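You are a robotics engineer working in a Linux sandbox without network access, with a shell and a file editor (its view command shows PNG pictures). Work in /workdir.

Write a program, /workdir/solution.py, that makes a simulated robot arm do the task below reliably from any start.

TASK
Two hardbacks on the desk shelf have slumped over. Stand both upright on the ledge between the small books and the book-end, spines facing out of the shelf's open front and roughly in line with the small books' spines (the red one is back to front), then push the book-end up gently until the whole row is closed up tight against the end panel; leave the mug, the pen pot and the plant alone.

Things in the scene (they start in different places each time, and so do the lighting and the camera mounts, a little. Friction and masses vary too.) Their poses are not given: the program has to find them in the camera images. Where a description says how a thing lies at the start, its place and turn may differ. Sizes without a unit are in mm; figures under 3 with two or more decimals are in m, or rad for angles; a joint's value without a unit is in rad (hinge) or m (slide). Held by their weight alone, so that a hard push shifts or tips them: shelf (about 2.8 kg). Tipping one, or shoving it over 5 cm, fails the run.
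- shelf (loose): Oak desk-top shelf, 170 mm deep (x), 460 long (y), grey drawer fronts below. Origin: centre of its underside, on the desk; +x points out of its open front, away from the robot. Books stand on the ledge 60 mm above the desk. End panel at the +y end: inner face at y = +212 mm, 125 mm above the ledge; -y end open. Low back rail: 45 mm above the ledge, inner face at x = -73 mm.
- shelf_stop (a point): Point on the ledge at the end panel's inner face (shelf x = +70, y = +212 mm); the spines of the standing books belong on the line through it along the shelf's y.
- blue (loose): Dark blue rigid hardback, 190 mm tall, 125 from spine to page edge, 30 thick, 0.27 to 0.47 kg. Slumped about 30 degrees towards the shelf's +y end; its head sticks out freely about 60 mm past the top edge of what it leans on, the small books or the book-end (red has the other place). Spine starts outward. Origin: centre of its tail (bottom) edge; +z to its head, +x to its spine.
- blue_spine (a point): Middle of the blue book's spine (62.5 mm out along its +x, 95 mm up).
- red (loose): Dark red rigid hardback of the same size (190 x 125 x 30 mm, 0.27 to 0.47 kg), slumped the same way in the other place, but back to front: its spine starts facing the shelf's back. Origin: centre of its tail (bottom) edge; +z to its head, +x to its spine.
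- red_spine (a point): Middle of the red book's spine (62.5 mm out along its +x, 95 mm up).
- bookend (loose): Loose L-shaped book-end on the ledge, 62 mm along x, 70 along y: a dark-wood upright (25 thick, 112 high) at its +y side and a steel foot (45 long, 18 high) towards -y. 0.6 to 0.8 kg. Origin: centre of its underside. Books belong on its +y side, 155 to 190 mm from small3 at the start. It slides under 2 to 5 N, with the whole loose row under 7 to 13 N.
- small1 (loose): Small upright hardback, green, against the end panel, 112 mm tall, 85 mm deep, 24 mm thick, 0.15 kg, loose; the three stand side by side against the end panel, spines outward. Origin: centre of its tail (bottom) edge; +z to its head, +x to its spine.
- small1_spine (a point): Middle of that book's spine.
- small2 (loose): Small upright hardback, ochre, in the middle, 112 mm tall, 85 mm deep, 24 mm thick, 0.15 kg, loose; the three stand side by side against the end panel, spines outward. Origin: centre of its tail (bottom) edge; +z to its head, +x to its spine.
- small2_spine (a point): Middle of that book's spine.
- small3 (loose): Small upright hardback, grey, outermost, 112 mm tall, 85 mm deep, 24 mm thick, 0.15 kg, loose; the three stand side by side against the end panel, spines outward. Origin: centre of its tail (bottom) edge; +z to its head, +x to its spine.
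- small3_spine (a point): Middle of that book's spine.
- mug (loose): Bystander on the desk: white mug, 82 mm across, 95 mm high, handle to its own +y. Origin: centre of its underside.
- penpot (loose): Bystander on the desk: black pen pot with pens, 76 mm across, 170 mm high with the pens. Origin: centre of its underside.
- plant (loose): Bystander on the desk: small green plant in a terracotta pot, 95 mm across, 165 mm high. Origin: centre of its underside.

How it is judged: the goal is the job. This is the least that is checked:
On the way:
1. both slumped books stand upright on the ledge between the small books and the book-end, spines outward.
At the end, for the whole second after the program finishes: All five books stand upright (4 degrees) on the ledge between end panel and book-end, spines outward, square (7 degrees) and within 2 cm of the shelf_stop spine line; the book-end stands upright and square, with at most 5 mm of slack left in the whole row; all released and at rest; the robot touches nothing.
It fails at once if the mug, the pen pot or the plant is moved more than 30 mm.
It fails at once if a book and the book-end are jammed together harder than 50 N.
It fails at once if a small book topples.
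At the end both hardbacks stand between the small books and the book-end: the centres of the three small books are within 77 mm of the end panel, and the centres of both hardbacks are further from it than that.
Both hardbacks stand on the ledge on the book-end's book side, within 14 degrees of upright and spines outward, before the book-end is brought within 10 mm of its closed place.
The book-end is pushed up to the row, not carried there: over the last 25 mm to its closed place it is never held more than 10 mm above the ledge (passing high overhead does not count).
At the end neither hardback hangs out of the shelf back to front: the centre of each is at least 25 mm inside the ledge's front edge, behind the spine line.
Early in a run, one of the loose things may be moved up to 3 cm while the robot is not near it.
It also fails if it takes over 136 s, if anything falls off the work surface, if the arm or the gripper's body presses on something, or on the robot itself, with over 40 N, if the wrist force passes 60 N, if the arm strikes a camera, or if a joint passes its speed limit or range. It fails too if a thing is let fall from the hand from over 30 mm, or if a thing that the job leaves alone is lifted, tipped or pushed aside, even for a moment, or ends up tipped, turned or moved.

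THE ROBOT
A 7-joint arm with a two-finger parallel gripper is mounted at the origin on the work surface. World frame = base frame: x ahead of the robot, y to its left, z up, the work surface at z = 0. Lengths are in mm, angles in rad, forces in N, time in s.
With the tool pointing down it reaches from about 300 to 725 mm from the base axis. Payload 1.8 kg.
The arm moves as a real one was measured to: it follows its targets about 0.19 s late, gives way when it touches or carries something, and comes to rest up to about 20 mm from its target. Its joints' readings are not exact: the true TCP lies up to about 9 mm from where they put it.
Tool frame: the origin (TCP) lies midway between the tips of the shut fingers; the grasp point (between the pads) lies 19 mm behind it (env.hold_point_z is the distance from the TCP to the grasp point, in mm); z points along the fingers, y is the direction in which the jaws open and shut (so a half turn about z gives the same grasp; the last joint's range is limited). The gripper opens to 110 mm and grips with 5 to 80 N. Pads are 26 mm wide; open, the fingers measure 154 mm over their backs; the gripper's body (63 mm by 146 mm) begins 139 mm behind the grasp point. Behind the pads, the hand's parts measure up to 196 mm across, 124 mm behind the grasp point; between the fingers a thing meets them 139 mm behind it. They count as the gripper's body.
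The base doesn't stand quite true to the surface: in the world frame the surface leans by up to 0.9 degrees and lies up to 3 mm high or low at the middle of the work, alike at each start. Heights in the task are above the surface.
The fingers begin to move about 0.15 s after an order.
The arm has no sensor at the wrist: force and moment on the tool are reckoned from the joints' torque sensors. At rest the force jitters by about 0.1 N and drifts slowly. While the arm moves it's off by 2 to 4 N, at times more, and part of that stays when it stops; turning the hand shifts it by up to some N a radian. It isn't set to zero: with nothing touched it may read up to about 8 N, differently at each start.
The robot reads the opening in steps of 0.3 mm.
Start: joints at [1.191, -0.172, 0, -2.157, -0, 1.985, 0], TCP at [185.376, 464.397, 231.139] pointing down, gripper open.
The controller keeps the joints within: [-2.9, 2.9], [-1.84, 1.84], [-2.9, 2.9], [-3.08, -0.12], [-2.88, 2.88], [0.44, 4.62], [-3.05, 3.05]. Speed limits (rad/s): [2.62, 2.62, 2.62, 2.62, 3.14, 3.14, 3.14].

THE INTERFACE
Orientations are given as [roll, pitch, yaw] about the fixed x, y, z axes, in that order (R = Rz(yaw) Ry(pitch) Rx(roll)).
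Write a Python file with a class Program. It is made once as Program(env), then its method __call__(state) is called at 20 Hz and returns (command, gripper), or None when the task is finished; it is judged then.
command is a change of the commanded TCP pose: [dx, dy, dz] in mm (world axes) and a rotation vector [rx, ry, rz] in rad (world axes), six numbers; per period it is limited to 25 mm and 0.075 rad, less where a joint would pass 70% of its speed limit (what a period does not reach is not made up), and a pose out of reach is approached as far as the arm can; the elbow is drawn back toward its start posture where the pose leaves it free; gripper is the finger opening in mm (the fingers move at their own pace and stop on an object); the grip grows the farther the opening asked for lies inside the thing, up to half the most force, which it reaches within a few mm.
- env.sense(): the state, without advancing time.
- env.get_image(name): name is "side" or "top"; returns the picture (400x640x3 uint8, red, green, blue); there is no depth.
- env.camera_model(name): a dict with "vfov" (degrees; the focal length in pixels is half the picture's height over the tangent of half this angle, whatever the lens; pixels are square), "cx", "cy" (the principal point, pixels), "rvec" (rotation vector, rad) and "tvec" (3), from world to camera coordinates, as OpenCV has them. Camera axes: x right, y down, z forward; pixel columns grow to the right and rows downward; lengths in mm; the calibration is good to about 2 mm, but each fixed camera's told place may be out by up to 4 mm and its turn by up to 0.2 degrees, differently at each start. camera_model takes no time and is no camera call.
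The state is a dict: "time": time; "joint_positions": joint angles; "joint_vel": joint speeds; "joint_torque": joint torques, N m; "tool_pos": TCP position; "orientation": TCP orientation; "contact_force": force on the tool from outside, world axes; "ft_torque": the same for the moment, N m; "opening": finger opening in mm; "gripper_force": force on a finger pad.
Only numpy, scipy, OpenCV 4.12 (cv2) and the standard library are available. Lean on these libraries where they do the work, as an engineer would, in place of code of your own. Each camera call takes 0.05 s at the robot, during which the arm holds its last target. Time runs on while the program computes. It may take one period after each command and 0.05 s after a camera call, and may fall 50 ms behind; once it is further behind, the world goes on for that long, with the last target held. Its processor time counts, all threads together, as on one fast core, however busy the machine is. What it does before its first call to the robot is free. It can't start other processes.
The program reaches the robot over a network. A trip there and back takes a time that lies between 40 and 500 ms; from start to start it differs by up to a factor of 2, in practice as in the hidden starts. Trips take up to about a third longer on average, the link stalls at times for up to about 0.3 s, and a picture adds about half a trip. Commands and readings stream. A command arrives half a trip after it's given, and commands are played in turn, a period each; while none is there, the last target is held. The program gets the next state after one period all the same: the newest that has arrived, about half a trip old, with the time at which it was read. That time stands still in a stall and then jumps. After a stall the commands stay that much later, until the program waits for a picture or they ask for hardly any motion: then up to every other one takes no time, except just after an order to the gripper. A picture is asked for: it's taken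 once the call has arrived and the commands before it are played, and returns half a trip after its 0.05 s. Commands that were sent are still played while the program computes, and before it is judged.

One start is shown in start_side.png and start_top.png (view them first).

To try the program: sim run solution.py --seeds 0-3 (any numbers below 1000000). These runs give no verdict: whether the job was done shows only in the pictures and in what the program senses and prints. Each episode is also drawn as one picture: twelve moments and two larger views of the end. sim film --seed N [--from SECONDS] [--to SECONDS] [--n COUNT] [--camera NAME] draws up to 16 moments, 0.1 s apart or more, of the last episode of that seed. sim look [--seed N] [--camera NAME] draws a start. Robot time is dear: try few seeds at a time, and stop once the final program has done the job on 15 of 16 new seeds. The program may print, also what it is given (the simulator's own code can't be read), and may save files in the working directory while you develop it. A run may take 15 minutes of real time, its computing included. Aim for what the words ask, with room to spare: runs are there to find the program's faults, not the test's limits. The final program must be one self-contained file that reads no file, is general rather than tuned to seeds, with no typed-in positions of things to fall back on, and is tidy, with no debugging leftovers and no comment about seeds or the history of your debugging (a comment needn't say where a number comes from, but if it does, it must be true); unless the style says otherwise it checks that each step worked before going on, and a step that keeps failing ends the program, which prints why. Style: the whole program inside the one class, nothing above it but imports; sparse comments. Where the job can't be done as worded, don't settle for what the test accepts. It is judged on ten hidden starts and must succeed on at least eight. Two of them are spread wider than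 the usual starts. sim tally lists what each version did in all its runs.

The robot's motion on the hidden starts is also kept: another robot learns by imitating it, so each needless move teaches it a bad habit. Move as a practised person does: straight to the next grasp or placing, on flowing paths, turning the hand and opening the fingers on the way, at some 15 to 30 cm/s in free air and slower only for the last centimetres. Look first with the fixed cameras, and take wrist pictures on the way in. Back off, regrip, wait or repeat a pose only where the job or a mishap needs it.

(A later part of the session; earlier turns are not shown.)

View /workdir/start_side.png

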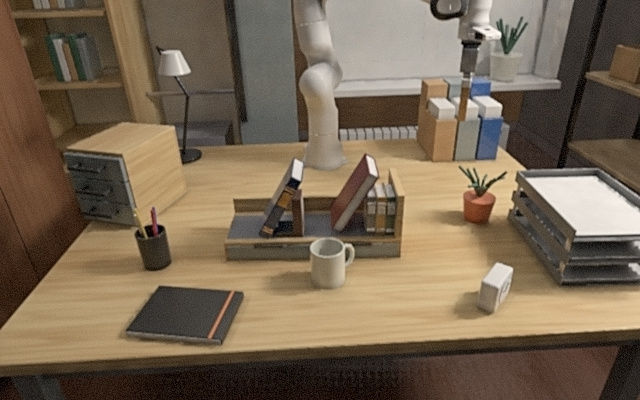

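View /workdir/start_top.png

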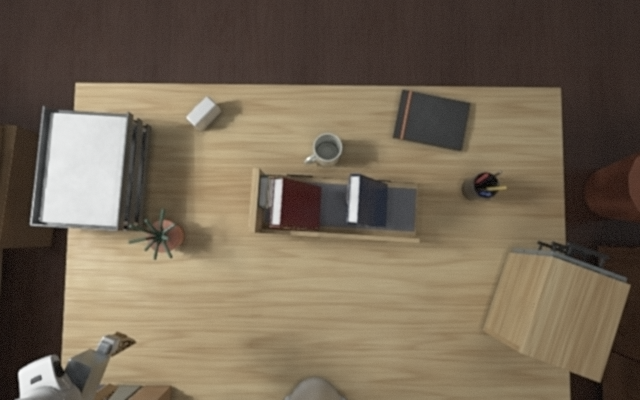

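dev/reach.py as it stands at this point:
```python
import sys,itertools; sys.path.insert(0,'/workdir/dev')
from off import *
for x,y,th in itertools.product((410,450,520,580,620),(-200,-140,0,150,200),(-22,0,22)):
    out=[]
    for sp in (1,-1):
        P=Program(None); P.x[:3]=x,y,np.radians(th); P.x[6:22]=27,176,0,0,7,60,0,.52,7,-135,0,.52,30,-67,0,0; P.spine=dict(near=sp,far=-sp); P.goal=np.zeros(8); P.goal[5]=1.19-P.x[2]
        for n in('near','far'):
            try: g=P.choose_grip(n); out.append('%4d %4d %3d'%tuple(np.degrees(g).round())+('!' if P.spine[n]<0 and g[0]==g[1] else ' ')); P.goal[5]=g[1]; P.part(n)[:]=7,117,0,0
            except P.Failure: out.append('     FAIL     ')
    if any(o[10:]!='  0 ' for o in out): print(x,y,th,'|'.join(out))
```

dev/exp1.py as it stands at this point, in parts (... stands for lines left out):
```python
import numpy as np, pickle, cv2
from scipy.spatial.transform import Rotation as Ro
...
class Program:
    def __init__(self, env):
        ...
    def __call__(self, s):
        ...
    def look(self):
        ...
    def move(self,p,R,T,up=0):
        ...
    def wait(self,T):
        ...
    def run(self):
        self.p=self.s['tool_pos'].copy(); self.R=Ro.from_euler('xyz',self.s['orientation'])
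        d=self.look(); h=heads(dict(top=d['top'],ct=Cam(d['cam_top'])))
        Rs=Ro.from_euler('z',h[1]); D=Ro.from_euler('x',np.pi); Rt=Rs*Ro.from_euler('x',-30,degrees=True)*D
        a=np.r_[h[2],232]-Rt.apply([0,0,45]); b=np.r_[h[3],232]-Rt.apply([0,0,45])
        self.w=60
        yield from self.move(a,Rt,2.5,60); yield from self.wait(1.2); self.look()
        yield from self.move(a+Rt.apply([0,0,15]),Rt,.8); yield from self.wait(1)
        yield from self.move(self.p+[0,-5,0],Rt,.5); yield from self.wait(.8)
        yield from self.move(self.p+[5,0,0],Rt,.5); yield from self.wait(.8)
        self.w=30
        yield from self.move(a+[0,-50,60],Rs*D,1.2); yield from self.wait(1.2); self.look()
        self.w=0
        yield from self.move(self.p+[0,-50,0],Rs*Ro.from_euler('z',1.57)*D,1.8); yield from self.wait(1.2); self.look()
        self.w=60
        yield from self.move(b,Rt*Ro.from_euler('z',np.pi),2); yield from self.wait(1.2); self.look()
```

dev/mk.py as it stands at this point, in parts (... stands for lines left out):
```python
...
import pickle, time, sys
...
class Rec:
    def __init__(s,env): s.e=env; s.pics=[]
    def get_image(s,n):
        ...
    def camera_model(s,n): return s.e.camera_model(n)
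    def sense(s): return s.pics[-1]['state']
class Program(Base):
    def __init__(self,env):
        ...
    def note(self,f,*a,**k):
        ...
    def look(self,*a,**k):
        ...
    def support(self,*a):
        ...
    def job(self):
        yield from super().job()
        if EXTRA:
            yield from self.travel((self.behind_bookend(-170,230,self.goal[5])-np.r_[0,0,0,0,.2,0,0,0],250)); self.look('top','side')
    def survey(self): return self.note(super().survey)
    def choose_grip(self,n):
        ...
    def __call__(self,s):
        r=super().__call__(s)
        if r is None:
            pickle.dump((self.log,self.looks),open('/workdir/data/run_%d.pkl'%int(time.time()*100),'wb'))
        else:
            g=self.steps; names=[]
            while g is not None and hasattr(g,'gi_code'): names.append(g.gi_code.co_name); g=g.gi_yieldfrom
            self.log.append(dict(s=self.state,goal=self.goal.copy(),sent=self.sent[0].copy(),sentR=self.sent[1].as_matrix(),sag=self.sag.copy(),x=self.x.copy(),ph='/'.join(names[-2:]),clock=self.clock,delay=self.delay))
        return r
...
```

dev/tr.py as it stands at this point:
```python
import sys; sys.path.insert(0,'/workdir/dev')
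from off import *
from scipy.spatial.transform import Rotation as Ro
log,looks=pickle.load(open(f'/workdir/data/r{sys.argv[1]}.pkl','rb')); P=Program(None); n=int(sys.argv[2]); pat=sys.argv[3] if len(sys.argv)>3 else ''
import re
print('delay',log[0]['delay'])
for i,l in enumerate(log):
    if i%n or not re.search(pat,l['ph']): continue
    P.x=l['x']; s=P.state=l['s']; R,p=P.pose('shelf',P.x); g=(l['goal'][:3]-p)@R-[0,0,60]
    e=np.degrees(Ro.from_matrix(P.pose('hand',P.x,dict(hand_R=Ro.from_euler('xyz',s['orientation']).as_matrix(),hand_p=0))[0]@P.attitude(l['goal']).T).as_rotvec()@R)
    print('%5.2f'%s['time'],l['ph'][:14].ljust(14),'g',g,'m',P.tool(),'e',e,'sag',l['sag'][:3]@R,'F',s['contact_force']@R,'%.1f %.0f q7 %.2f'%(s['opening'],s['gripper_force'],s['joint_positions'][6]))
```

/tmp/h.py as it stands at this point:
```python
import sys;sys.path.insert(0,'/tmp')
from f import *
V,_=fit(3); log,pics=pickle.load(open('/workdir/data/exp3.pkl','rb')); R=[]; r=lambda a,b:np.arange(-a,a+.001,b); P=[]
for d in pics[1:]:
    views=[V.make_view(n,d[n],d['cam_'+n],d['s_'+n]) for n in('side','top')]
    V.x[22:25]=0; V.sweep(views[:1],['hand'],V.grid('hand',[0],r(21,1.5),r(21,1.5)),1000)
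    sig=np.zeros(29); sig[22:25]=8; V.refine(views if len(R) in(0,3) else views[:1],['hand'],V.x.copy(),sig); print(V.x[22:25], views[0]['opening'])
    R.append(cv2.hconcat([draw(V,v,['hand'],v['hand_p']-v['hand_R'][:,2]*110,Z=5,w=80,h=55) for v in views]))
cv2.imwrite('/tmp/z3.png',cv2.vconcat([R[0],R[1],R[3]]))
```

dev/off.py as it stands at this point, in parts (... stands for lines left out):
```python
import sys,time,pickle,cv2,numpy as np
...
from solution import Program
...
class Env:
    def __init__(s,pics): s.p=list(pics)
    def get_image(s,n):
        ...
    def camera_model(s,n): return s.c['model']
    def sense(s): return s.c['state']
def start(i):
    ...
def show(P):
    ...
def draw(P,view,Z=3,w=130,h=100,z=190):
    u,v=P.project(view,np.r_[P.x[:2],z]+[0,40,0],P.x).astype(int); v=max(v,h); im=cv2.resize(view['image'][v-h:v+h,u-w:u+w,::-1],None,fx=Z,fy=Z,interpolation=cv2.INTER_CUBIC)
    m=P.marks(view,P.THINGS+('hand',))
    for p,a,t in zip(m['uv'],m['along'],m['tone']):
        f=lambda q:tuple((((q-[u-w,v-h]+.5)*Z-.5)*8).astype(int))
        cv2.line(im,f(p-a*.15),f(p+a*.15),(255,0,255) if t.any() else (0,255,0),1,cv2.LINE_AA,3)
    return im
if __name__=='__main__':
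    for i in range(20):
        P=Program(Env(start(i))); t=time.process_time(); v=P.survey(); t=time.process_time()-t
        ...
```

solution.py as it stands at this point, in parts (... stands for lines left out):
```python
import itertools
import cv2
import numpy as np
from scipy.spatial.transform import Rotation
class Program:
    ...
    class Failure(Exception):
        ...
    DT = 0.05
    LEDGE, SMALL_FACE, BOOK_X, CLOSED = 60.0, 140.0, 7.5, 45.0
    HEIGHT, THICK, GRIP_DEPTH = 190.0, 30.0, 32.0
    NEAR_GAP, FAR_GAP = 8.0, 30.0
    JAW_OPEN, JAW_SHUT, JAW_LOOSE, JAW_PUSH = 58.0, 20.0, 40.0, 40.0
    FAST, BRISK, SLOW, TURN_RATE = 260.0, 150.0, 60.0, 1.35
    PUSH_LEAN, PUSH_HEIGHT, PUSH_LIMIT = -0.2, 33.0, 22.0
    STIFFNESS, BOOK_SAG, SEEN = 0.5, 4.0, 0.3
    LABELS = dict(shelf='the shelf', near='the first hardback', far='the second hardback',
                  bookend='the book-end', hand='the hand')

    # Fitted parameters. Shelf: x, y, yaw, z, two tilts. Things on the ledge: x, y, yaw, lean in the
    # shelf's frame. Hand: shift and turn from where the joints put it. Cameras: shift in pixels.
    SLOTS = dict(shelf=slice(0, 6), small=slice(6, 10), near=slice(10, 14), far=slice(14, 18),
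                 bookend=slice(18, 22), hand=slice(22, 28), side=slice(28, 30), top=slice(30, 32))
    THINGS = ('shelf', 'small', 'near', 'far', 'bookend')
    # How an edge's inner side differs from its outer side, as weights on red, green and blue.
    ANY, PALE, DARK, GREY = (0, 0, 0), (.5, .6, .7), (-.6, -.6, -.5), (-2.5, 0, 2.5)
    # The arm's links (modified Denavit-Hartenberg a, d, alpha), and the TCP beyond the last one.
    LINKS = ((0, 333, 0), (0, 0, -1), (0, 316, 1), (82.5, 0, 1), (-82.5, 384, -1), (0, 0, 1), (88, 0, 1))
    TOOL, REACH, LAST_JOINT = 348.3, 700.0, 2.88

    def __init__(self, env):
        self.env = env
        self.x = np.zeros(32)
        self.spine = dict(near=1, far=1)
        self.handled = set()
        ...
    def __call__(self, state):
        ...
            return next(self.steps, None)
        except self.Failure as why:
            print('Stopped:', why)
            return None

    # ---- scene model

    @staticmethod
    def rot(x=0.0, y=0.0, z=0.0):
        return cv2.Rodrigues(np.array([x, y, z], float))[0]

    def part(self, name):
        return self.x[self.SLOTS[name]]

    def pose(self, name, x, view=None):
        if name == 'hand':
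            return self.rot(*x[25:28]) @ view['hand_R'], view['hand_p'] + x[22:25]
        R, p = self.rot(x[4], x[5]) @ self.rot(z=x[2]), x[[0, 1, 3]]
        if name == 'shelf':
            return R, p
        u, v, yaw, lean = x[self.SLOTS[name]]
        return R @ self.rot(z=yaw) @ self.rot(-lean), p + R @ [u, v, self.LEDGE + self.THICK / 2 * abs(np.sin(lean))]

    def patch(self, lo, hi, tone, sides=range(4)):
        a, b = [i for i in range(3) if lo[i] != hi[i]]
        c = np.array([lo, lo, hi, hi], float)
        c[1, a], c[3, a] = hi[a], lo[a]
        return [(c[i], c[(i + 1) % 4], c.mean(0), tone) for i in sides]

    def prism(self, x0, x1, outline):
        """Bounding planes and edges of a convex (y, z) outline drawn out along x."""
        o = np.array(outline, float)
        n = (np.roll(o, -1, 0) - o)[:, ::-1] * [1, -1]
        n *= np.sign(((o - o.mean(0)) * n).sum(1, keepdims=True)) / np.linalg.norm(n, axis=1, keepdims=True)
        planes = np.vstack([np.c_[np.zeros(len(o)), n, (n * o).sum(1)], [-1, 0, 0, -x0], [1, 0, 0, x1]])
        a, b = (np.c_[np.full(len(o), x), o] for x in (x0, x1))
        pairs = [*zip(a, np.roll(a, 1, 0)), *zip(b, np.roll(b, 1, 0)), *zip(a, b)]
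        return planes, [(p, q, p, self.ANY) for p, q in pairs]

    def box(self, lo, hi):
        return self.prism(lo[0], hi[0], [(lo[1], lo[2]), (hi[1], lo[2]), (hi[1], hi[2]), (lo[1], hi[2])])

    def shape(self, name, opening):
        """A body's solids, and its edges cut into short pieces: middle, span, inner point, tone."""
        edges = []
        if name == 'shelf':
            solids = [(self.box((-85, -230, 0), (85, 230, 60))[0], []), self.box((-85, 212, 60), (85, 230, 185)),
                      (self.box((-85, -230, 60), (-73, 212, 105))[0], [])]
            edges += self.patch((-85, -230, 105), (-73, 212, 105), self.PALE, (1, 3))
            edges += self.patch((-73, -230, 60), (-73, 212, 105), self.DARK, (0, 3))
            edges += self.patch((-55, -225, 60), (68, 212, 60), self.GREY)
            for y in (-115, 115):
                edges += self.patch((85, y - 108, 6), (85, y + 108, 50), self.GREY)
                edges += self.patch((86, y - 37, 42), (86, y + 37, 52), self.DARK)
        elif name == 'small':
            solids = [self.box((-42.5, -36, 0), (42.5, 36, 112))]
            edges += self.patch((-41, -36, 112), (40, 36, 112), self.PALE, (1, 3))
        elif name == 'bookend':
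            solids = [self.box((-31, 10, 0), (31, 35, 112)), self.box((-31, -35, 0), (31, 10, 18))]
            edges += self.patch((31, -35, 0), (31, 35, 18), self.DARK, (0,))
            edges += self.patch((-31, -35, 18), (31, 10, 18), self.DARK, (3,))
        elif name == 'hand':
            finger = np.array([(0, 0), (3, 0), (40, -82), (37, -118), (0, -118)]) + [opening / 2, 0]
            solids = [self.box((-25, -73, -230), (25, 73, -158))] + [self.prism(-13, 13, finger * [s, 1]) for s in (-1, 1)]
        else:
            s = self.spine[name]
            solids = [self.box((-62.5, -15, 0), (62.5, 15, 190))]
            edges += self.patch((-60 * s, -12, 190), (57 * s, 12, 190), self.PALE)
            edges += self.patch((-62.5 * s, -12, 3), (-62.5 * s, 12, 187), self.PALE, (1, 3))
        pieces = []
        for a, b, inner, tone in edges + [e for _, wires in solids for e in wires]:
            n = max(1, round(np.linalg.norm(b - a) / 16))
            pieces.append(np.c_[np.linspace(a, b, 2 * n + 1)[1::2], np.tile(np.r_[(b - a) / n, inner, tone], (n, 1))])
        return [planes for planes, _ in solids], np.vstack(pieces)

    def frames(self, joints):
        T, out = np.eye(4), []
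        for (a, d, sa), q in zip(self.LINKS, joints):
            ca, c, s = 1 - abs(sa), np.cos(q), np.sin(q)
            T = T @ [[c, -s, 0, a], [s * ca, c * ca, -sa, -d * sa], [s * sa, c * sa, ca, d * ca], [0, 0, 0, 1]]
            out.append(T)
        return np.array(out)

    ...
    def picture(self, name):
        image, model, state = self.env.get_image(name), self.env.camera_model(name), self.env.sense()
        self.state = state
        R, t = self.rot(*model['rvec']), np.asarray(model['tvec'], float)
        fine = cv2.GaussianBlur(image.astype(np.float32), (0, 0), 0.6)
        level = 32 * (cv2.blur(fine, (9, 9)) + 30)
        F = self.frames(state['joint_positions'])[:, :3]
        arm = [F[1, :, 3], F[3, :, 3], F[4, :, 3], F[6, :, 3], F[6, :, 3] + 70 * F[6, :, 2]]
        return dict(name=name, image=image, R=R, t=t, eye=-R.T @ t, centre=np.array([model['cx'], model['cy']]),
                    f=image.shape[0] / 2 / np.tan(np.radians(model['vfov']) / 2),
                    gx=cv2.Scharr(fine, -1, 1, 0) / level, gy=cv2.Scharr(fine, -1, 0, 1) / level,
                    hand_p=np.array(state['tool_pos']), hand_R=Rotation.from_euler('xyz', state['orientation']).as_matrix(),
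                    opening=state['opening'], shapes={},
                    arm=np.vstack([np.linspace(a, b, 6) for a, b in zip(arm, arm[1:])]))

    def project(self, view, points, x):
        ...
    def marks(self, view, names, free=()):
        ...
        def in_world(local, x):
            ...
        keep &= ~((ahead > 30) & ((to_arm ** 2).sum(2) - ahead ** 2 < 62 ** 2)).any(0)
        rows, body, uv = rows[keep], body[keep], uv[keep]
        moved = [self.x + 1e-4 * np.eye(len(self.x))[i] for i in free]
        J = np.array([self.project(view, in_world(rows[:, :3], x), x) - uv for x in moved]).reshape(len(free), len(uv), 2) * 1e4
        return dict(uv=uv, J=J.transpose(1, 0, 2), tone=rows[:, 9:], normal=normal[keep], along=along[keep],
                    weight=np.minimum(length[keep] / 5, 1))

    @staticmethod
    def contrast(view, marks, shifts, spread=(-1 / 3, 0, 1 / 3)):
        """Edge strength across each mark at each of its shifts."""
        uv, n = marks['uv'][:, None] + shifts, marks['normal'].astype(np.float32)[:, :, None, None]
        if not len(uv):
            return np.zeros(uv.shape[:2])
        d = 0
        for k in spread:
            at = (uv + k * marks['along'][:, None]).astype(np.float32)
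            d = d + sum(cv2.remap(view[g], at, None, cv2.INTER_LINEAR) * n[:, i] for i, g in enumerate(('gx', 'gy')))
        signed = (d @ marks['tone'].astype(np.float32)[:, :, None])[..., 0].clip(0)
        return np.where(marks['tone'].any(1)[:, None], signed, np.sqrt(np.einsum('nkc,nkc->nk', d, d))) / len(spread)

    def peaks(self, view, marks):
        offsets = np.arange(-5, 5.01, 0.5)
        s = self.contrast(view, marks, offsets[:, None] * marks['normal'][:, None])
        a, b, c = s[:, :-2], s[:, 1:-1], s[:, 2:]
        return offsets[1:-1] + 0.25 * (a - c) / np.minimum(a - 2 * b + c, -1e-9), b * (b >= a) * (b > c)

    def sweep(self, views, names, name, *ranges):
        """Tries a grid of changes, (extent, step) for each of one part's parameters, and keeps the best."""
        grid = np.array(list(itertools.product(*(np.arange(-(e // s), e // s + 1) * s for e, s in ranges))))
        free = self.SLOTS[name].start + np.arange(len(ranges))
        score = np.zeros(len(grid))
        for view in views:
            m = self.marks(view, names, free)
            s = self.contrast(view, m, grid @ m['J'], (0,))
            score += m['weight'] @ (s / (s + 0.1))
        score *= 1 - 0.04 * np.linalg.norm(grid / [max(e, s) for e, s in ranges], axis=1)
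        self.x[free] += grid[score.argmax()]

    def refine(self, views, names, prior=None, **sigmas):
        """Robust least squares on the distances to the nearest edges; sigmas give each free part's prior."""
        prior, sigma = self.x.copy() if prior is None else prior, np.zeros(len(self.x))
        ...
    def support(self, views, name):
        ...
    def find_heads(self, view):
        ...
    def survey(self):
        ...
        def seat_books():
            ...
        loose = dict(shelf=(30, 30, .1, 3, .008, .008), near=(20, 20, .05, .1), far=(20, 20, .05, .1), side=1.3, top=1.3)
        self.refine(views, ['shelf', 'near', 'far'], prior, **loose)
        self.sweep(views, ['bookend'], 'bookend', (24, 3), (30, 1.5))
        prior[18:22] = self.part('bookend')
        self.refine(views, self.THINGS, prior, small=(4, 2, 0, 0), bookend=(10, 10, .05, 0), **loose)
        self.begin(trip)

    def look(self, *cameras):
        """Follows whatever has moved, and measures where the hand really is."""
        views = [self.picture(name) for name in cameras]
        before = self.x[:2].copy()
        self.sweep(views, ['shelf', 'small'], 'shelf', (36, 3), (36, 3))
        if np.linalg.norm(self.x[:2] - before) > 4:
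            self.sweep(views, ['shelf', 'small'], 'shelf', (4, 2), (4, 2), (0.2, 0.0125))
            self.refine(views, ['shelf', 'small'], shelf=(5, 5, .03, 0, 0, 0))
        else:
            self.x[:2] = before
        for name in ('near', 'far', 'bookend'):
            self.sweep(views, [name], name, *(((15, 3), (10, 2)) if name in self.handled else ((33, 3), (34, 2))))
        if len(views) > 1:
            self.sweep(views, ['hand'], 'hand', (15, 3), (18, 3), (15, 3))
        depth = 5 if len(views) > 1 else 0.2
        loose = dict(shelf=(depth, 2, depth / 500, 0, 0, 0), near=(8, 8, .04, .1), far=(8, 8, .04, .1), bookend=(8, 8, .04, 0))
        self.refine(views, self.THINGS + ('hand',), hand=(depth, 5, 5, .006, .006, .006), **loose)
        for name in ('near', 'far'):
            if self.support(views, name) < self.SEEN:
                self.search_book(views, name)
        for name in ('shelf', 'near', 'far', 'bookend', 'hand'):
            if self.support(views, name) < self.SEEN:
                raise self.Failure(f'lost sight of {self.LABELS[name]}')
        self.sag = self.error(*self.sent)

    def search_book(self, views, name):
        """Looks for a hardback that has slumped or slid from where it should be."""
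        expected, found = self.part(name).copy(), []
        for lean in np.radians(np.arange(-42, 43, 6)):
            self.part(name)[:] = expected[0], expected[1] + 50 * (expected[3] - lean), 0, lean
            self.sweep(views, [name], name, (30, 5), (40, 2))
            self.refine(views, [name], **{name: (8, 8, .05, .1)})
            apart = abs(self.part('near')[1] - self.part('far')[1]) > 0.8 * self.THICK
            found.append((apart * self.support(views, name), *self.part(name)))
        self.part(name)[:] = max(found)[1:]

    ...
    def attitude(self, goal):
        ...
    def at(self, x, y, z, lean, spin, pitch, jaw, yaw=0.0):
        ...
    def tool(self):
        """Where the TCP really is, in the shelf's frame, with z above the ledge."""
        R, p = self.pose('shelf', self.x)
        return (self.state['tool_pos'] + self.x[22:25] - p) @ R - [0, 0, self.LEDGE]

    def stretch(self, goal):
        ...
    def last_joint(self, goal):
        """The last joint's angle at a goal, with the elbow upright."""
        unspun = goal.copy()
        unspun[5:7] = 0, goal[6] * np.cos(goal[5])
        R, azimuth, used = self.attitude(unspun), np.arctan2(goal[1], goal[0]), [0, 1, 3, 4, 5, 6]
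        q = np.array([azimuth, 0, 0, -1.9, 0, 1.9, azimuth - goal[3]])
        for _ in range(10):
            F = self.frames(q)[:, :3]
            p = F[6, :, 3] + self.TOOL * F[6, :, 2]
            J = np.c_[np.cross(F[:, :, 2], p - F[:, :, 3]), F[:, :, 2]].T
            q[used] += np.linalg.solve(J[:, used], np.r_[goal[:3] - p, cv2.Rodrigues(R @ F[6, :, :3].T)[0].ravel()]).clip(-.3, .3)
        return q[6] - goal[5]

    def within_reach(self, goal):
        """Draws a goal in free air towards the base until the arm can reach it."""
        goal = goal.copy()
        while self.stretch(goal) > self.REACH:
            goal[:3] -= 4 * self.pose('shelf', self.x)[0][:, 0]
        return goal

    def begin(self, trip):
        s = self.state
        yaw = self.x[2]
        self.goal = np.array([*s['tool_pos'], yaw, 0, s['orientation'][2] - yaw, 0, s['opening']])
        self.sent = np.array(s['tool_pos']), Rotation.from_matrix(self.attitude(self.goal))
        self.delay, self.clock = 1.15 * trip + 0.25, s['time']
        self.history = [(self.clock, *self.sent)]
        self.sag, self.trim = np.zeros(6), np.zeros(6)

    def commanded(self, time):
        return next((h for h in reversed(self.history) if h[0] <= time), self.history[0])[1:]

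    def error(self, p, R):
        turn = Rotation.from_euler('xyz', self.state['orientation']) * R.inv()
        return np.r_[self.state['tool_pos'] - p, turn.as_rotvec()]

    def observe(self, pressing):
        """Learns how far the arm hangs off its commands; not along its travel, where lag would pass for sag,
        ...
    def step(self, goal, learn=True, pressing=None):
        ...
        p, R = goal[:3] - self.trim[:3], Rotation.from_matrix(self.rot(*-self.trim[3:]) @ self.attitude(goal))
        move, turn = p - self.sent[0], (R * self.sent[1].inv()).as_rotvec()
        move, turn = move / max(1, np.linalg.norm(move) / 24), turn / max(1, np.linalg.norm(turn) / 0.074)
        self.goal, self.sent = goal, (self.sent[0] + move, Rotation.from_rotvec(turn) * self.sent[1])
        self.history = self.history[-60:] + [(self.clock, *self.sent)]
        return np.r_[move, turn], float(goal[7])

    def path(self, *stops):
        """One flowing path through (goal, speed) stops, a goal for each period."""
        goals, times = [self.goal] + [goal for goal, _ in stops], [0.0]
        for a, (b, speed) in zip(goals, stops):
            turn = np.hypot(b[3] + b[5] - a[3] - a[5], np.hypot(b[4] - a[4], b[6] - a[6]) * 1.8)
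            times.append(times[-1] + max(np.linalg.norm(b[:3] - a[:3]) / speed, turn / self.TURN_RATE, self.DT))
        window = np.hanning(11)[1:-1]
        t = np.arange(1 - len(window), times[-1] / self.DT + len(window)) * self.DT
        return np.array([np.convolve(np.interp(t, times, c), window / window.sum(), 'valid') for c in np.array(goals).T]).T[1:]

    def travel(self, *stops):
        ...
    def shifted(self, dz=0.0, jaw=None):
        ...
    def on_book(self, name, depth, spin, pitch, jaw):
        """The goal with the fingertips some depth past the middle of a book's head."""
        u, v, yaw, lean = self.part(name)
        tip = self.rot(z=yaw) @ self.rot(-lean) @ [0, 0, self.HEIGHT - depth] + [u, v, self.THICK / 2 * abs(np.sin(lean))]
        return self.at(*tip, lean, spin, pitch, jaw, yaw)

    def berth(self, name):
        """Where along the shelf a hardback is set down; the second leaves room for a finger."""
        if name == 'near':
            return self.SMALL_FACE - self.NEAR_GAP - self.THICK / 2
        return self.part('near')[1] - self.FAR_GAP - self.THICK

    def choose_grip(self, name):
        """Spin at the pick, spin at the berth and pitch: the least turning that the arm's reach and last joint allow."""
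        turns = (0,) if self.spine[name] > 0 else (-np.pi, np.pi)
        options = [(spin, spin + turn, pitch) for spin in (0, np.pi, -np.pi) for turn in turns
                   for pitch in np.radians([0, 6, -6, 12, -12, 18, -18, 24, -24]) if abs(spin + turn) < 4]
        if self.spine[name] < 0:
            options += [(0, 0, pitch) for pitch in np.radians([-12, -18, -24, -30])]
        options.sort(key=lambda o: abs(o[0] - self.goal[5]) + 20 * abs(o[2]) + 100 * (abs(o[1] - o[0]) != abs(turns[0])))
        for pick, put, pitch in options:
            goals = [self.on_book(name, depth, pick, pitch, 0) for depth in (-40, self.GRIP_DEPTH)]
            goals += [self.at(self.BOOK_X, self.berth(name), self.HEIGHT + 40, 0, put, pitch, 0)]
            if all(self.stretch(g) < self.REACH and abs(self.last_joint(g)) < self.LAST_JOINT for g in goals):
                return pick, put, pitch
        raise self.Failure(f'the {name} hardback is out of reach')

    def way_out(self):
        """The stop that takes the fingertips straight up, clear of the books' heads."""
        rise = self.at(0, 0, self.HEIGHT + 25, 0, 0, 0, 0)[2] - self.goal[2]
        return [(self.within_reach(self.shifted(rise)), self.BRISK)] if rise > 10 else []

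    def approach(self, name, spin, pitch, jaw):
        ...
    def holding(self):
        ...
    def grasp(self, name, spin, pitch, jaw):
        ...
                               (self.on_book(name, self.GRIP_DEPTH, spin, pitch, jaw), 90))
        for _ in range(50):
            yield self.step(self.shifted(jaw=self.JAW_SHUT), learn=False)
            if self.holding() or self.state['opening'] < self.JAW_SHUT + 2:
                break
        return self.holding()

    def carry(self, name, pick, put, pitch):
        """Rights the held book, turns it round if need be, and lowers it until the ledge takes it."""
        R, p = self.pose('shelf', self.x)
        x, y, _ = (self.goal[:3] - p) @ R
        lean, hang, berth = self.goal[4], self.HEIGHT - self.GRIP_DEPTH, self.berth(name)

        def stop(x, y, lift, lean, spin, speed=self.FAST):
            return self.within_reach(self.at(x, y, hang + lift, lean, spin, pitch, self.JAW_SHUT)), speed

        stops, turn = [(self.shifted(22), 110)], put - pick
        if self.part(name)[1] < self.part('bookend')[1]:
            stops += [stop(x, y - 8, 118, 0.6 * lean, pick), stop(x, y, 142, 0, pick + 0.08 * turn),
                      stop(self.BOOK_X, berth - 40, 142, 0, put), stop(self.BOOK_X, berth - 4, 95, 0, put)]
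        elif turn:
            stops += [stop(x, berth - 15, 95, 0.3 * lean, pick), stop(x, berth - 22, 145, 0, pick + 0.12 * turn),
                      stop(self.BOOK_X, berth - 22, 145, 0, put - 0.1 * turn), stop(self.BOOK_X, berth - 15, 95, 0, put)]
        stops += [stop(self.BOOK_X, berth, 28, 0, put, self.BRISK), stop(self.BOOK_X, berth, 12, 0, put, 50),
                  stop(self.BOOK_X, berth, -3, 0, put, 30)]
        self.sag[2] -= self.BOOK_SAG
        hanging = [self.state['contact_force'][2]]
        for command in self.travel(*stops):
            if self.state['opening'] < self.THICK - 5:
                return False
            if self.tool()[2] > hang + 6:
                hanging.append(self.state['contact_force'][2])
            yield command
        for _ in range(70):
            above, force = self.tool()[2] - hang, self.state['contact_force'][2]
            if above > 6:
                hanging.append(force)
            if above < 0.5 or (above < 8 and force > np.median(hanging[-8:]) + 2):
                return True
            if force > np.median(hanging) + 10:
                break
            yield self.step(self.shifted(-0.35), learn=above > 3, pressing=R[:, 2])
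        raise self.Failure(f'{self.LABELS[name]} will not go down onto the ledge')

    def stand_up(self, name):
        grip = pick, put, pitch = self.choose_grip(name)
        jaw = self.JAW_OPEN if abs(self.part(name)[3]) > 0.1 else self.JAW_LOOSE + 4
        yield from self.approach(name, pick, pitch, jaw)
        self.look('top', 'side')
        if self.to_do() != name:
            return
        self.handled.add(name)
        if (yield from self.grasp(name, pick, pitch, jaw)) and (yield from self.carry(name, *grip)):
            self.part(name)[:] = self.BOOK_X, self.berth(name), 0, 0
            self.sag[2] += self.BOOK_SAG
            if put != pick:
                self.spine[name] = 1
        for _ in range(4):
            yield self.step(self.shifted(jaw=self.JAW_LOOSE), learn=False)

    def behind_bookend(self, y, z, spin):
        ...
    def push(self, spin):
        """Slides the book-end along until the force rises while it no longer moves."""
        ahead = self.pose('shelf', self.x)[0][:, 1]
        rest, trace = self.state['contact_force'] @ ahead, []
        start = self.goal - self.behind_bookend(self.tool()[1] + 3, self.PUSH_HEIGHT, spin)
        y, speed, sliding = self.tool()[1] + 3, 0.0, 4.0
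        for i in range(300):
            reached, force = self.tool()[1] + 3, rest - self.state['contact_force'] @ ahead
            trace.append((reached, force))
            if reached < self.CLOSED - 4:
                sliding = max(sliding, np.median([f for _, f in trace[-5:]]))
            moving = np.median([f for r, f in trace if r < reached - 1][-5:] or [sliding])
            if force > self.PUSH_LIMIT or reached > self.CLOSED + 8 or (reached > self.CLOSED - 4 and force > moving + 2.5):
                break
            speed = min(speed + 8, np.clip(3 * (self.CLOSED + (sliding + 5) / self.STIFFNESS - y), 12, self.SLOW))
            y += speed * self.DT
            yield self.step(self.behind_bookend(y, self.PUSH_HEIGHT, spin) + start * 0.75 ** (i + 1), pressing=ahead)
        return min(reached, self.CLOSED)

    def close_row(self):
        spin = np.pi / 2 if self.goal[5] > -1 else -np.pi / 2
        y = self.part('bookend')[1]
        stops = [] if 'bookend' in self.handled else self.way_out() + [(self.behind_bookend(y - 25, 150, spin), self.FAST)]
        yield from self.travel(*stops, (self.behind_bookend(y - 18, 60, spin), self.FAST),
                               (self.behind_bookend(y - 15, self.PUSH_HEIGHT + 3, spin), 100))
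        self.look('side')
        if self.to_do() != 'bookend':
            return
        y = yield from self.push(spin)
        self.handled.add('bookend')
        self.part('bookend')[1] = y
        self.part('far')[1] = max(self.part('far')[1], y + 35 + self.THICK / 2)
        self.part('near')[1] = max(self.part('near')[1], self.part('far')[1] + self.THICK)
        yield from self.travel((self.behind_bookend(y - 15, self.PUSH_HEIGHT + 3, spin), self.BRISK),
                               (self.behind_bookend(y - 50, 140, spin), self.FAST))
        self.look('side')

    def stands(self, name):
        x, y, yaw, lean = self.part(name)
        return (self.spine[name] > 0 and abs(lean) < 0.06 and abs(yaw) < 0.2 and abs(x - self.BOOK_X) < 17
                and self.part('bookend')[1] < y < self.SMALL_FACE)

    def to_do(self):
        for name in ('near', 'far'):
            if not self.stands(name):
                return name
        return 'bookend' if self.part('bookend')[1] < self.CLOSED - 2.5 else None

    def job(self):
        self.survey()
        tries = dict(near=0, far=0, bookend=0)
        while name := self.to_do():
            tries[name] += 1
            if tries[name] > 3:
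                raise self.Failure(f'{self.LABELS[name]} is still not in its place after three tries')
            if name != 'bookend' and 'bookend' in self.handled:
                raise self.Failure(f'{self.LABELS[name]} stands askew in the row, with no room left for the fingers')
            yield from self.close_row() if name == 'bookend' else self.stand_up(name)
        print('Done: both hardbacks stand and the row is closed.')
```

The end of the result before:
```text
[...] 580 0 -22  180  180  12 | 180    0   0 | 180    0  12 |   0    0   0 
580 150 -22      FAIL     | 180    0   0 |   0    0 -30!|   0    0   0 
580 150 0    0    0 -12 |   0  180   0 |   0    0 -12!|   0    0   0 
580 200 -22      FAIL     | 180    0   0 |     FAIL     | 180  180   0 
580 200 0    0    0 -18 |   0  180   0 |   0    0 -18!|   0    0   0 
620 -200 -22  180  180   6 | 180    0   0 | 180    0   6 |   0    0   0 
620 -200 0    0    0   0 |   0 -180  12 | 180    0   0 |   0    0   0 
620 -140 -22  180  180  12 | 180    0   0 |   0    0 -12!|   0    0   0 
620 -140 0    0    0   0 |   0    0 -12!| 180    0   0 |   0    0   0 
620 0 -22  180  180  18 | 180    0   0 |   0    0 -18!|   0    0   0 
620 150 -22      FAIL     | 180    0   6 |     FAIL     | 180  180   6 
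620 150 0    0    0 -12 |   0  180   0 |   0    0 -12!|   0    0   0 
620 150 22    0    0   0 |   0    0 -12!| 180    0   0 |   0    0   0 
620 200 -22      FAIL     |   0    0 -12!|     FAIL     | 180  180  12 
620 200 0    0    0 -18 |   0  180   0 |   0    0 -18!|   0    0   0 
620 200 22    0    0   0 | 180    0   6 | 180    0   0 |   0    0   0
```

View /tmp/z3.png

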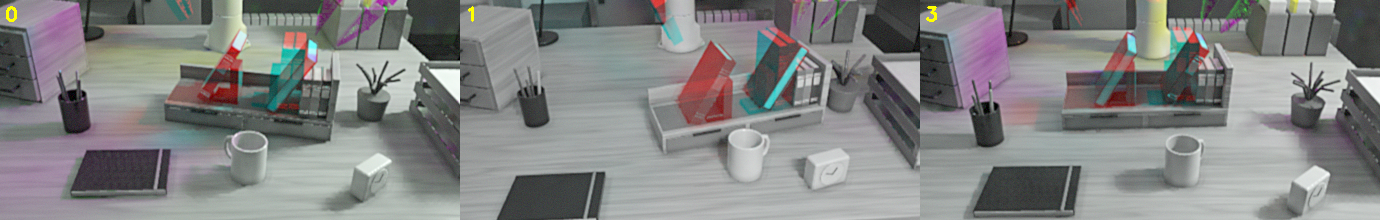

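```bash
cd /workdir; python3 - <<'E'
s=open('solution.py').read()
def rep(a,b,n=1):
    global s
    assert s.count(a)>=1,a
    s=s.replace(a,b)
def between(a,b,new):
    global s
    i=s.index(a); j=s.index(b,i); s=s[:i]+new+s[j:]

between("    DT = 0.05","    # Fitted parameters",'''    DT = 0.05
    # In the shelf's frame: the ledge, the small books' outer face, and where hardbacks and book-end belong.
    LEDGE, SMALL_FACE, BOOK_X, CLOSED = 60.0, 140.0, 7.5, 45.0
    HEIGHT, THICK, GRIP_DEPTH = 190.0, 30.0, 32.0
    NEAR_GAP, FAR_GAP = 8.0, 30.0
    JAW_OPEN, JAW_SHUT, JAW_LOOSE, JAW_PUSH = 58.0, 20.0, 42.0, 27.0
    FAST, BRISK, SLOW, TURN_RATE = 260.0, 150.0, 60.0, 1.35
    PUSH_LEAN, PUSH_HEIGHT, PUSH_LIMIT = -0.2, 33.0, 22.0
    # Measured on this arm: its stiffness (N/mm), its sag under a book, how far short of its aim
    # it comes down, and the turn about the base that its joints' readings leave out.
    STIFFNESS, BOOK_SAG, SHORT, BASE_TURN = 0.5, 4.0, 4.0, 0.01
    LABELS = dict(near='the first hardback', far='the second hardback', bookend='the book-end')

''')
rep("348.3, 700.0, 2.88","348.3, 705.0, 2.95")
rep("""            solids = [self.box((-31, 10, 0), (31, 35, 112)), self.box((-31, -35, 0), (31, 10, 18))]
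            edges += self.patch((31, -35, 0), (31, 35, 18), self.DARK, (0,))
            edges += self.patch((-31, -35, 18), (31, 10, 18), self.DARK, (3,))
""","""            solids = [self.box((-30, 10.5, 0), (30, 34.5, 110.5)), self.box((-30, -34.5, 0), (30, 10.5, 16.5))]
            edges += self.patch((30, -34.5, 0), (30, 34.5, 16.5), self.DARK, (0,))
            edges += self.patch((-30, -34.5, 16.5), (30, 10.5, 16.5), self.DARK, (3,))
""")
rep("self.box((-25, -73, -230), (25, 73, -158))","self.box((-24, -72.5, -228), (24, 72.5, -158))")
rep("""    def frames(self, joints):""","""    def reading(self):
        \"\"\"The hand's pose according to the joints.\"\"\"
        base = self.rot(z=self.BASE_TURN)
        return base @ Rotation.from_euler('xyz', self.state['orientation']).as_matrix(), base @ self.state['tool_pos']

    def frames(self, joints):""")
rep("""            return self.rot(*x[25:28]) @ view['hand_R'], view['hand_p'] + x[22:25]""","""            return self.rot(*x[25:28]) @ view['hand'][0], view['hand'][1] + x[22:25]""")
rep("""                    hand_p=np.array(state['tool_pos']), hand_R=Rotation.from_euler('xyz', state['orientation']).as_matrix(),
                    opening=""","""                    hand=self.reading(), opening=""")
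rep("(self.state['tool_pos'] + self.x[22:25] - p)","(self.reading()[1] + self.x[22:25] - p)")
between("    def begin(self","    def commanded",'''    def begin(self, trip):
        (R, p), yaw = self.reading(), self.x[2]
        self.goal = np.array([*p, yaw, 0, np.arctan2(R[1, 0], R[0, 0]) - yaw, 0, self.state['opening']])
        self.sent = self.attitude(self.goal), p
        self.delay, self.clock = 1.15 * trip + 0.25, self.state['time']
        self.history = [(self.clock, *self.sent)]
        self.sag, self.trim = np.zeros(6), np.zeros(6)

''')
between("    def error(self","    def path(self",'''    @staticmethod
    def offset(pose, origin):
        return np.r_[pose[1] - origin[1], Rotation.from_matrix(pose[0] @ origin[0].T).as_rotvec()]

    def observe(self, pressing):
        """Learns how far the arm hangs off its commands; not along its travel, where lag would pass for sag,
        nor in a direction in which it presses on something."""
        scale = np.array([1, 1, 1, 200, 200, 200])
        before, now, after = (self.commanded(self.state['time'] - self.delay + dt) for dt in (-0.25, 0, 0.25))
        news = (self.offset(self.reading(), now) - self.sag) * scale
        speed = self.offset(after, before) * scale / 0.5
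        news -= speed * (news @ speed) / (speed @ speed + 10 ** 2)
        if pressing is not None:
            news[:3] -= pressing * (news[:3] @ pressing)
        self.sag = (self.sag * scale + 0.12 / (1 + speed @ speed / 120 ** 2) * news).clip(-25, 25) / scale

    def step(self, goal, learn=True, pressing=None):
        self.clock = max(self.clock + self.DT, self.state['time'])
        if learn:
            self.observe(pressing)
        self.trim += 0.25 * (self.sag + self.part('hand') - self.trim)
        target = self.rot(*-self.trim[3:]) @ self.attitude(goal), goal[:3] - self.trim[:3]
        move, turn = self.offset(target, self.sent).reshape(2, 3)
        move, turn = move / max(1, np.linalg.norm(move) / 24), turn / max(1, np.linalg.norm(turn) / 0.074)
        self.goal, self.sent = goal, (self.rot(*turn) @ self.sent[0], self.sent[1] + move)
        self.history = self.history[-60:] + [(self.clock, *self.sent)]
        return (np.array([move, turn]) @ self.rot(z=self.BASE_TURN)).ravel(), float(goal[7])

''')
between("    def look(self","    def search_book",'''    def follow(self, views):
        """Roughly follows things that have been shifted; says whether a thing not yet handled was."""
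        before = self.x.copy()
        self.sweep(views, ['shelf', 'small'], 'shelf', (36, 3), (36, 3))
        moved = np.linalg.norm(self.x[:2] - before[:2]) > 6.5
        if moved:
            self.sweep(views, ['shelf', 'small'], 'shelf', (4, 2), (4, 2), (0.2, 0.0125))
            self.refine(views, ['shelf', 'small'], shelf=(5, 5, .03, 0, 0, 0))
        else:
            self.x[:2] = before[:2]
        for name in self.LABELS:
            self.sweep(views, [name], name, *(((15, 3), (10, 2)) if name in self.handled else ((33, 3), (34, 2))))
            if name != 'bookend' and name not in self.handled:
                moved |= np.linalg.norm((self.x - before)[self.SLOTS[name]]) > 6.5
        return moved

    def look(self, both=False):
        """Measures the things and the hand from the side; from above as well if asked or if something was shifted."""
        views, before = [self.picture('side')], self.x.copy()
        if both or self.follow(views):
            self.x[:] = before
            views.append(self.picture('top'))
            self.follow(views)
            self.sweep(views, ['hand'], 'hand', (15, 3), (18, 3), (15, 3))
            depth = 5
        else:
            depth = 0.2
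            for name in {'near', 'far'} - self.handled:
                self.part(name)[0] = before[self.SLOTS[name]][0]
        books = {name: (8 if name in self.handled else depth, 8, .04, .1) for name in ('near', 'far')}
        self.refine(views, self.THINGS + ('hand',), shelf=(depth, 2, depth / 500, 0, 0, 0), bookend=(8, 8, .04, 0),
                    hand=(depth, 5, 5, .005, .005, .005), **books)
        for name in books:
            if self.support(views, name) < 0.4:
                self.search_book(views, name)
        self.sag = self.offset(self.reading(), self.sent)

''')
rep("""        self.part(name)[:] = max(found)[1:]
""","""        if max(found)[0] < 0.35:
            raise self.Failure(f'{self.LABELS[name]} is not to be seen standing or slumped on the ledge')
        self.part(name)[:] = max(found)[1:]
""")
rep("[u, v, self.THICK / 2 * abs(np.sin(lean))]\n        return self.at(*tip, lean","[u, v, self.THICK / 2 * abs(np.sin(lean))]\n        return self.at(*tip + [self.SHORT, 0, 0], lean")
between("    def choose_grip","    def way_out",'''    def route(self, name, pick, put, pitch):
        """The stops that right a held book, turn it round if need be, and bring it down on its berth."""
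        grip, (R, p) = self.on_book(name, self.GRIP_DEPTH, pick, pitch, self.JAW_SHUT), self.pose('shelf', self.x)
        x, y, _ = (grip[:3] - p) @ R
        lean, turn, berth, line = grip[4], put - pick, self.berth(name), self.BOOK_X + self.SHORT

        def stop(x, y, lift, lean, spin, speed=self.FAST):
            goal = self.at(x, y, self.HEIGHT - self.GRIP_DEPTH + lift, lean, spin, pitch, self.JAW_SHUT)
            return self.within_reach(goal) if lift > 90 else goal, speed

        stops = [(grip + [0, 0, 22, 0, 0, 0, 0, 0], 110)]
        if self.part(name)[1] < self.part('bookend')[1]:
            stops += [stop(x, y - 5, 116, 0.75 * lean, pick), stop(x, y, 142, 0, pick + 0.14 * turn),
                      stop(line, berth - 40, 142, 0, put), stop(line, berth - 4, 95, 0, put)]
        elif turn:
            aside = berth - (22 if name == 'near' else 40)
            stops += [stop(x, berth - 15, 95, 0.4 * lean, pick), stop(x, aside, 145, 0, pick + 0.12 * turn),
                      stop(line, aside, 145, 0, put - 0.1 * turn), stop(line, berth - 15, 95, 0, put)]
        return stops + [stop(line, berth, 28, 0, put, self.BRISK), stop(line, berth, 12, 0, put, 50),
                        stop(line, berth, -3, 0, put, 30)]

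    def choose_grip(self, name):
        """Spin at the pick, spin at the berth and pitch: the least turning that the arm's reach and last joint allow.
        A book that can't be turned round in one go is stood up first."""
        turns = (0,) if self.spine[name] > 0 else (-np.pi, np.pi)
        options = [(spin, spin + turn, pitch) for spin in (0, np.pi, -np.pi) for turn in turns
                   for pitch in np.radians(np.arange(-24, 25, 6)) if abs(spin + turn) < 4]
        options.sort(key=lambda o: abs(o[0] - self.goal[5]) + 20 * abs(o[2]))
        if abs(self.part(name)[3]) > 0.1:
            options += [(0, 0, pitch) for pitch in np.radians(np.arange(0, -37, -6))]
        for pick, put, pitch in options:
            ready = self.on_book(name, -38, pick, pitch, 0)
            if self.stretch(ready) <= self.REACH and abs(self.last_joint(ready)) < self.LAST_JOINT:
                goals = [goal for goal, _ in self.route(name, pick, put, pitch)][::-1]
                if all(self.stretch(g) <= self.REACH and abs(self.last_joint(g)) < self.LAST_JOINT for g in goals):
                    return pick, put, pitch
        raise self.Failure(f'{self.LABELS[name]} is out of reach')

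''')
between("    def carry(self","        self.sag[2] -= self.BOOK_SAG",'''    def carry(self, name, *grip):
        """Takes the held book along its route and lowers it until the ledge takes it; False if it slipped out."""
        hang = self.HEIGHT - self.GRIP_DEPTH
''')
rep("for command in self.travel(*stops):","for command in self.travel(*self.route(name, *grip)):")
rep("pressing=R[:, 2])","pressing=np.array([0, 0, 1.0]))")
rep("self.JAW_LOOSE + 4\n","self.JAW_LOOSE + 2\n")
rep("        self.look('top', 'side')\n","        self.look(both=not self.handled)\n")
rep("self.look('side')","self.look()")
rep("""            if force > self.PUSH_LIMIT or reached > self.CLOSED + 8 or (reached > self.CLOSED - 4 and force > moving + 2.5):
""","""            rise = 2.5 if reached > self.CLOSED - 4 else 9
            if force > min(self.PUSH_LIMIT, moving + rise) or reached > self.CLOSED + 8:
""")
rep("""        for _ in range(10):
            F = self.frames(q)""","""        for _ in range(7):
            F = self.frames(q)""")
rep("""        while self.stretch(goal) > self.REACH:
            goal[:3] -= 4 * self.pose('shelf', self.x)[0][:, 0]
""","""        for _ in range(40):
            if self.stretch(goal) <= self.REACH:
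                break
            goal[:3] -= 4 * self.rot(z=self.x[2])[:, 0]
""")
rep("Draws a goal in free air towards the base until","Draws a goal in free air towards the shelf's back until")
between("    def to_do(self","        print('Done",'''    def to_do(self):
        todo = [name for name in ('near', 'far') if not self.stands(name)]
        slack = ['bookend'] if self.part('bookend')[1] < self.CLOSED - 3 else []
        return next(iter(slack + todo if 'bookend' in self.handled else todo + slack), None)

    def job(self):
        self.survey()
        tries = dict.fromkeys(self.LABELS, 0)
        while name := self.to_do():
            tries[name] += 1
            if tries[name] > 3:
                raise self.Failure(f'{self.LABELS[name]} is still not in its place after three tries')
            if name == 'bookend':
                yield from self.close_row()
            elif 'bookend' in self.handled:
                raise self.Failure(f'{self.LABELS[name]} stands askew in the closed row, with no room for the fingers')
            else:
                yield from self.stand_up(name)
''')
open('solution.py','w').write(s)
s=open('dev/mk.py').read()
rep("self.look('top','side')","self.look(both=True)")
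rep("sent=self.sent[0].copy(),sentR=self.sent[1].as_matrix()","sent=self.sent[1].copy(),sentR=self.sent[0].copy()")
rep("[-5:])","[-4:],len(self.looks[-1]['pics']))")
open('dev/mk.py','w').write(s)
s=open('dev/tr.py').read()
rep("dict(hand_R=Ro.from_euler('xyz',s['orientation']).as_matrix(),hand_p=0)","dict(hand=P.reading())")
open('dev/tr.py','w').write(s)
s=open('dev/off.py').read()
s=s[:s.index("    log,pics=pickle.load")].replace("P=Program(Env(start(i))); t=","P=Program(Env(start(i))); P.state=start(i)[0]['state']; t=").replace("v=P.survey(); t=time.process_time()-t","P.survey(); t=time.process_time()-t; v=[P.picture('side'),P.picture('top')]")
open('dev/off.py','w').write(s)
E
python3 dev/off.py; time python3 dev/reach.py
```

```text
0 -1 sh [515.2  45.2 -14.1  -1.3] sm [ 31.2 175.3] N [16.8 59.6 -0.5 30.4] F [  -3.  -132.6    0.5   30.4] E [ 16.7 -63.1  -1.1] [0.68, 0.55, 0.69, 0.72, 0.87] 0.35
1 -1 sh [559.2 127.8  12.9  -4.3] sm [ 27.5 174. ] N [ 0.2 60.1 -2.1 30.3] F [   7.5 -141.8   -0.7   30.3] E [ 32.8 -73.4  -0.1] [0.68, 0.62, 0.64, 0.73, 0.67] 0.63
2 1 sh [554.5 -32.  -12.   -2.7] sm [ 28.3 175.8] N [ 9.2 59.5 -0.6 30.6] F [   8.4 -140.6    0.    30.8] E [ 33.2 -70.4  -0.4] [0.58, 0.67, 0.68, 0.68, 0.68] 0.32
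3 1 sh [461.5 -35.3   2.3  -2.3] sm [ 26.9 176.1] N [-0.6 60.6 -1.  29.9] F [   7.3 -131.9   -0.7   30.3] E [ 27.6 -65.1  -0.7] [0.65, 0.55, 0.66, 0.72, 0.75] 0.31
4 -1 sh [518.1  58.3 -12.3  -2.5] sm [ 29.1 176.4] N [14.8 59.7 -0.5 30.3] F [  14.  -124.9   -0.1   30. ] E [ 36.1 -56.3  -0.9] [0.66, 0.44, 0.68, 0.79, 0.7] 0.32
5 1 sh [506.5 145.4  -6.3  -3. ] sm [ 24.1 176. ] N [ 1.  60.1  0.6 30.3] F [  10.8 -127.4   -1.    30. ] E [ 35.3 -58.9  -0.5] [0.72, 0.49, 0.65, 0.7, 0.81] 0.32
6 1 sh [ 501.5 -136.8   -3.7   -1.1] sm [ 30.9 176.8] N [-0.4 60.7 -1.  30.3] F [  18.4 -130.    -0.2   30.4] E [ 39.  -61.   -0.2] [0.65, 0.48, 0.68, 0.6, 0.7] 0.3
7 1 sh [492.3  70.5  -8.   -1.3] sm [ 28.1 176.4] N [12.7 60.  -0.4 30.2] F [  12.2 -136.7   -0.3   30. ] E [ 28.4 -70.6   1.5] [0.66, 0.66, 0.73, 0.68, 0.71] 0.32
8 -1 sh [492.3  59.7   8.   -1.9] sm [ 28.7 175.8] N [ 4.2 59.3 -0.7 30.3] F [   3.9 -129.6   -0.4   30. ] E [ 20.3 -60.9  -0.8] [0.59, 0.44, 0.67, 0.74, 0.72] 0.31
9 -1 sh [ 490.6 -103.7    7.8   -1.1] sm [ 29.3 176.6] N [ 6.5 59.2 -1.  30.6] F [  16.6 -125.9   -0.6   30.2] E [ 32.3 -56.5  -0.8] [0.68, 0.62, 0.75, 0.65, 0.64] 0.31
10 -1 sh [485.1  31.2 -10.3  -0.5] sm [ 30.  176.1] N [ 7.4 59.5 -0.6 30.3] F [  18.9 -130.     0.    30.3] E [ 35.2 -60.3  -0.6] [0.61, 0.45, 0.61, 0.66, 0.66] 0.31
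11 -1 sh [478.2  45.8 -13.5  -2.1] sm [ 25.  176.4] N [ 3.9 59.3 -0.3 30.4] F [   3.4 -147.    -0.4   30.1] E [ 23.2 -78.8  -0.6] [0.65, 0.57, 0.7, 0.72, 0.75] 0.28
12 1 sh [576.9 -40.8  -9.2  -0.5] sm [ 25.3 175.6] N [-0.1 60.8 -0.3 29.9] F [  -2.5 -139.8   -0.    30.4] E [ 20.5 -71.4  -0.3] [0.74, 0.56, 0.71, 0.64, 0.67] 0.31
13 -1 sh [485.9  50.7  -6.8  -0.2] sm [ 22.8 176.1] N [ 0.5 58.8 -0.7 30.7] F [   5.3 -129.2   -0.9   29.7] E [ 27.1 -62.4   1.4] [0.71, 0.5, 0.67, 0.69, 0.85] 0.33
14 1 sh [552.3 -29.2  10.3  -2.9] sm [ 30.  175.8] N [ 7.9 59.  -0.5 30.7] F [   8.7 -141.9   -1.2   30.6] E [ 32.4 -71.3  -0.1] [0.73, 0.5, 0.78, 0.77, 0.65] 0.27
15 -1 sh [457.7 -16.8 -13.1  -1.3] sm [ 27.5 175.8] N [ 7.1 58.2 -0.3 30.8] F [  22.3 -149.8    0.3   30.2] E [ 35.2 -81.1  -0.3] [0.65, 0.64, 0.65, 0.64, 0.79] 0.22
16 -1 sh [576.6  -6.5  -4.5  -1.7] sm [ 28.6 176.4] N [ 6.9 59.7 -0.9 30.5] F [   6.5 -126.3   -0.7   30. ] E [ 32.5 -58.6   1.1] [0.69, 0.73, 0.67, 0.77, 0.86] 0.24
17 1 sh [550.5  13.6  -3.9  -1.6] sm [ 27.4 176.4] N [ 5.2 59.9 -1.2 30.3] F [  13.3 -130.2   -0.8   30.5] E [ 37.6 -60.9   0.7] [0.62, 0.53, 0.67, 0.65, 0.86] 0.23
18 1 sh [474.8  -7.9 -12.2  -1.2] sm [ 27.3 175.6] N [ 9.5 60.4 -0.1 29.9] F [  17.3 -124.7   -0.4   29.7] E [ 34.8 -58.4  -0.6] [0.72, 0.62, 0.71, 0.6, 0.92] 0.28
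19 -1 sh [565.4  37.3 -12.6  -1.7] sm [ 29.1 175.6] N [ 8.  60.4 -0.7 30.1] F [  15.9 -131.5   -0.2   30.1] E [ 31.6 -63.3  -0.4] [0.68, 0.51, 0.57, 0.77, 0.82] 0.23
410 -200 -22    0    0   0 |   0    0   0!| 180    0   0 |   0    0   0 
410 -140 0    0    0   0 |   0 -180   0 |   0    0   0!|   0    0   0 
410 -140 22    0    0   0 |   0 -180   0 |   0 -180   0 |-180 -180   6 
410 0 22    0    0   0 |   0 -180   0 |   0    0   0!|   0    0   0 
410 150 22    0    0   0 | 180    0  12 |   0  180   0 |   0    0   0 
410 200 -22  180  180  12 | 180    0   0 | 180    0  12 |   0    0   0 
450 -200 -22  180  180   0 | 180    0  18 | 180    0   0 |   0    0   0 
450 -200 0    0    0   0 |   0 -180   0 |   0 -180   6 |   0    0   0 
450 -140 0    0    0   0 |   0 -180   6 |   0    0   0!|   0    0   0 
450 -140 22    0    0   0 |   0 -180   0 |   0 -180   0 |-180 -180   6 
450 0 22    0    0   0 |   0 -180   0 |   0 -180  24 |   0    0   0 
450 150 -22  180  180   6 | 180    0   0 | 180    0   6 |   0    0   0 
450 150 22    0    0   0 |   0    0   0!| 180    0   0 |   0    0   0 
450 200 -22  180  180  18 | 180    0   0 | 180    0  18 |   0    0   0 
520 -200 -22  180  180   0 | 180    0   6 | 180    0   0 |   0    0   0 
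520 -200 0    0    0   0 |   0 -180   0 |   0 -180  12 |   0    0   0 
520 -140 0    0    0   0 |   0 -180  12 |   0    0   0!|   0    0   0 
520 0 0    0    0   0 | 180    0   6 | 180    0   0 |   0    0   0 
520 0 22    0    0   0 |   0 -180   0 |   0 -180  12 |   0    0   0 
520 150 -22  180  180  24 | 180    0   0 | 180    0  24 |   0    0   0 
520 150 22    0    0   0 |   0    0   0!| 180    0   0 |   0    0   0 
520 200 -22    0    0 -30 |   0  180   0 |   0    0 -30!|   0    0   0 
520 200 0    0    0  -6 |   0  180   0 |   0  180  -6 | 180  180   0 
520 200 22    0    0   0 | 180    0  12 | 180    0   0 |   0    0   0 
580 -200 -22  180  180   0 | 180    0   6 | 180    0   0 |   0    0   0 
580 -200 0    0    0   0 |   0 -180   0 |   0 -180  18 |   0    0   0 
580 -140 -22  180  180   6 | 180    0   0 | 180    0   6 |   0    0   0 
580 -140 0    0    0   0 |   0 -180  18 |   0    0   0!|   0    0   0 
580 0 -22  180  180  12 | 180    0   0 | 180    0  12 |   0    0   0 
580 0 0    0    0   0 | 180    0  12 | 180    0   0 |   0    0   0 
580 0 22    0    0   0 |   0 -180   0 |   0 -180   6 |   0    0   0 
580 150 -22    0    0 -30 |   0  180   0 |   0    0 -30!|   0    0   0 
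580 150 0    0    0  -6 |   0  180   0 |   0  180  -6 |   0    0   0 
580 150 22    0    0   0 |   0    0   0!| 180    0   6 |   0    0   0 
580 200 -22    0    0 -36 |   0  180   0 |   0    0 -36!|   0    0   0 
580 200 0    0    0 -18 |   0  180   0 |   0    0 -18!|   0    0   0 
580 200 22    0    0   0 |   0    0   0!| 180    0   0 |   0    0   0 
620 -200 -22  180  180   6 | 180    0   6 | 180    0   6 |   0    0   0 
620 -200 0    0    0   0 |   0 -180   0 |   0    0   0!|   0    0   0 
620 -140 -22  180  180  12 | 180    0   0 |   0    0 -12!|   0    0   0 
620 -140 0    0    0   0 |   0    0   0!|   0    0   0!|   0    0   0 
620 0 -22  180  180  18 | 180    0   0 |   0    0 -18!|   0    0   0 
620 0 0    0    0   0 |   0    0   0!| 180    0   0 |   0    0   0 
620 150 -22    0    0 -36 |   0  180  -6 |   0    0 -36!|   0    0  -6 
620 150 0    0    0 -12 |   0  180   0 |   0    0 -12!|   0    0   0 
620 150 22    0    0   0 |   0    0   0!|   0    0   0!|   0    0   0 
620 200 -22      FAIL     | 180    0   6 |     FAIL     | 180  180   6 
620 200 0    0    0 -18 |   0  180   0 |   0    0 -18!|   0    0   0 
620 200 22    0    0   0 |   0    0   0!| 180    0   0 |   0    0   0 

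real	0m6.606s
user	0m7.106s
sys	0m0.089s
```

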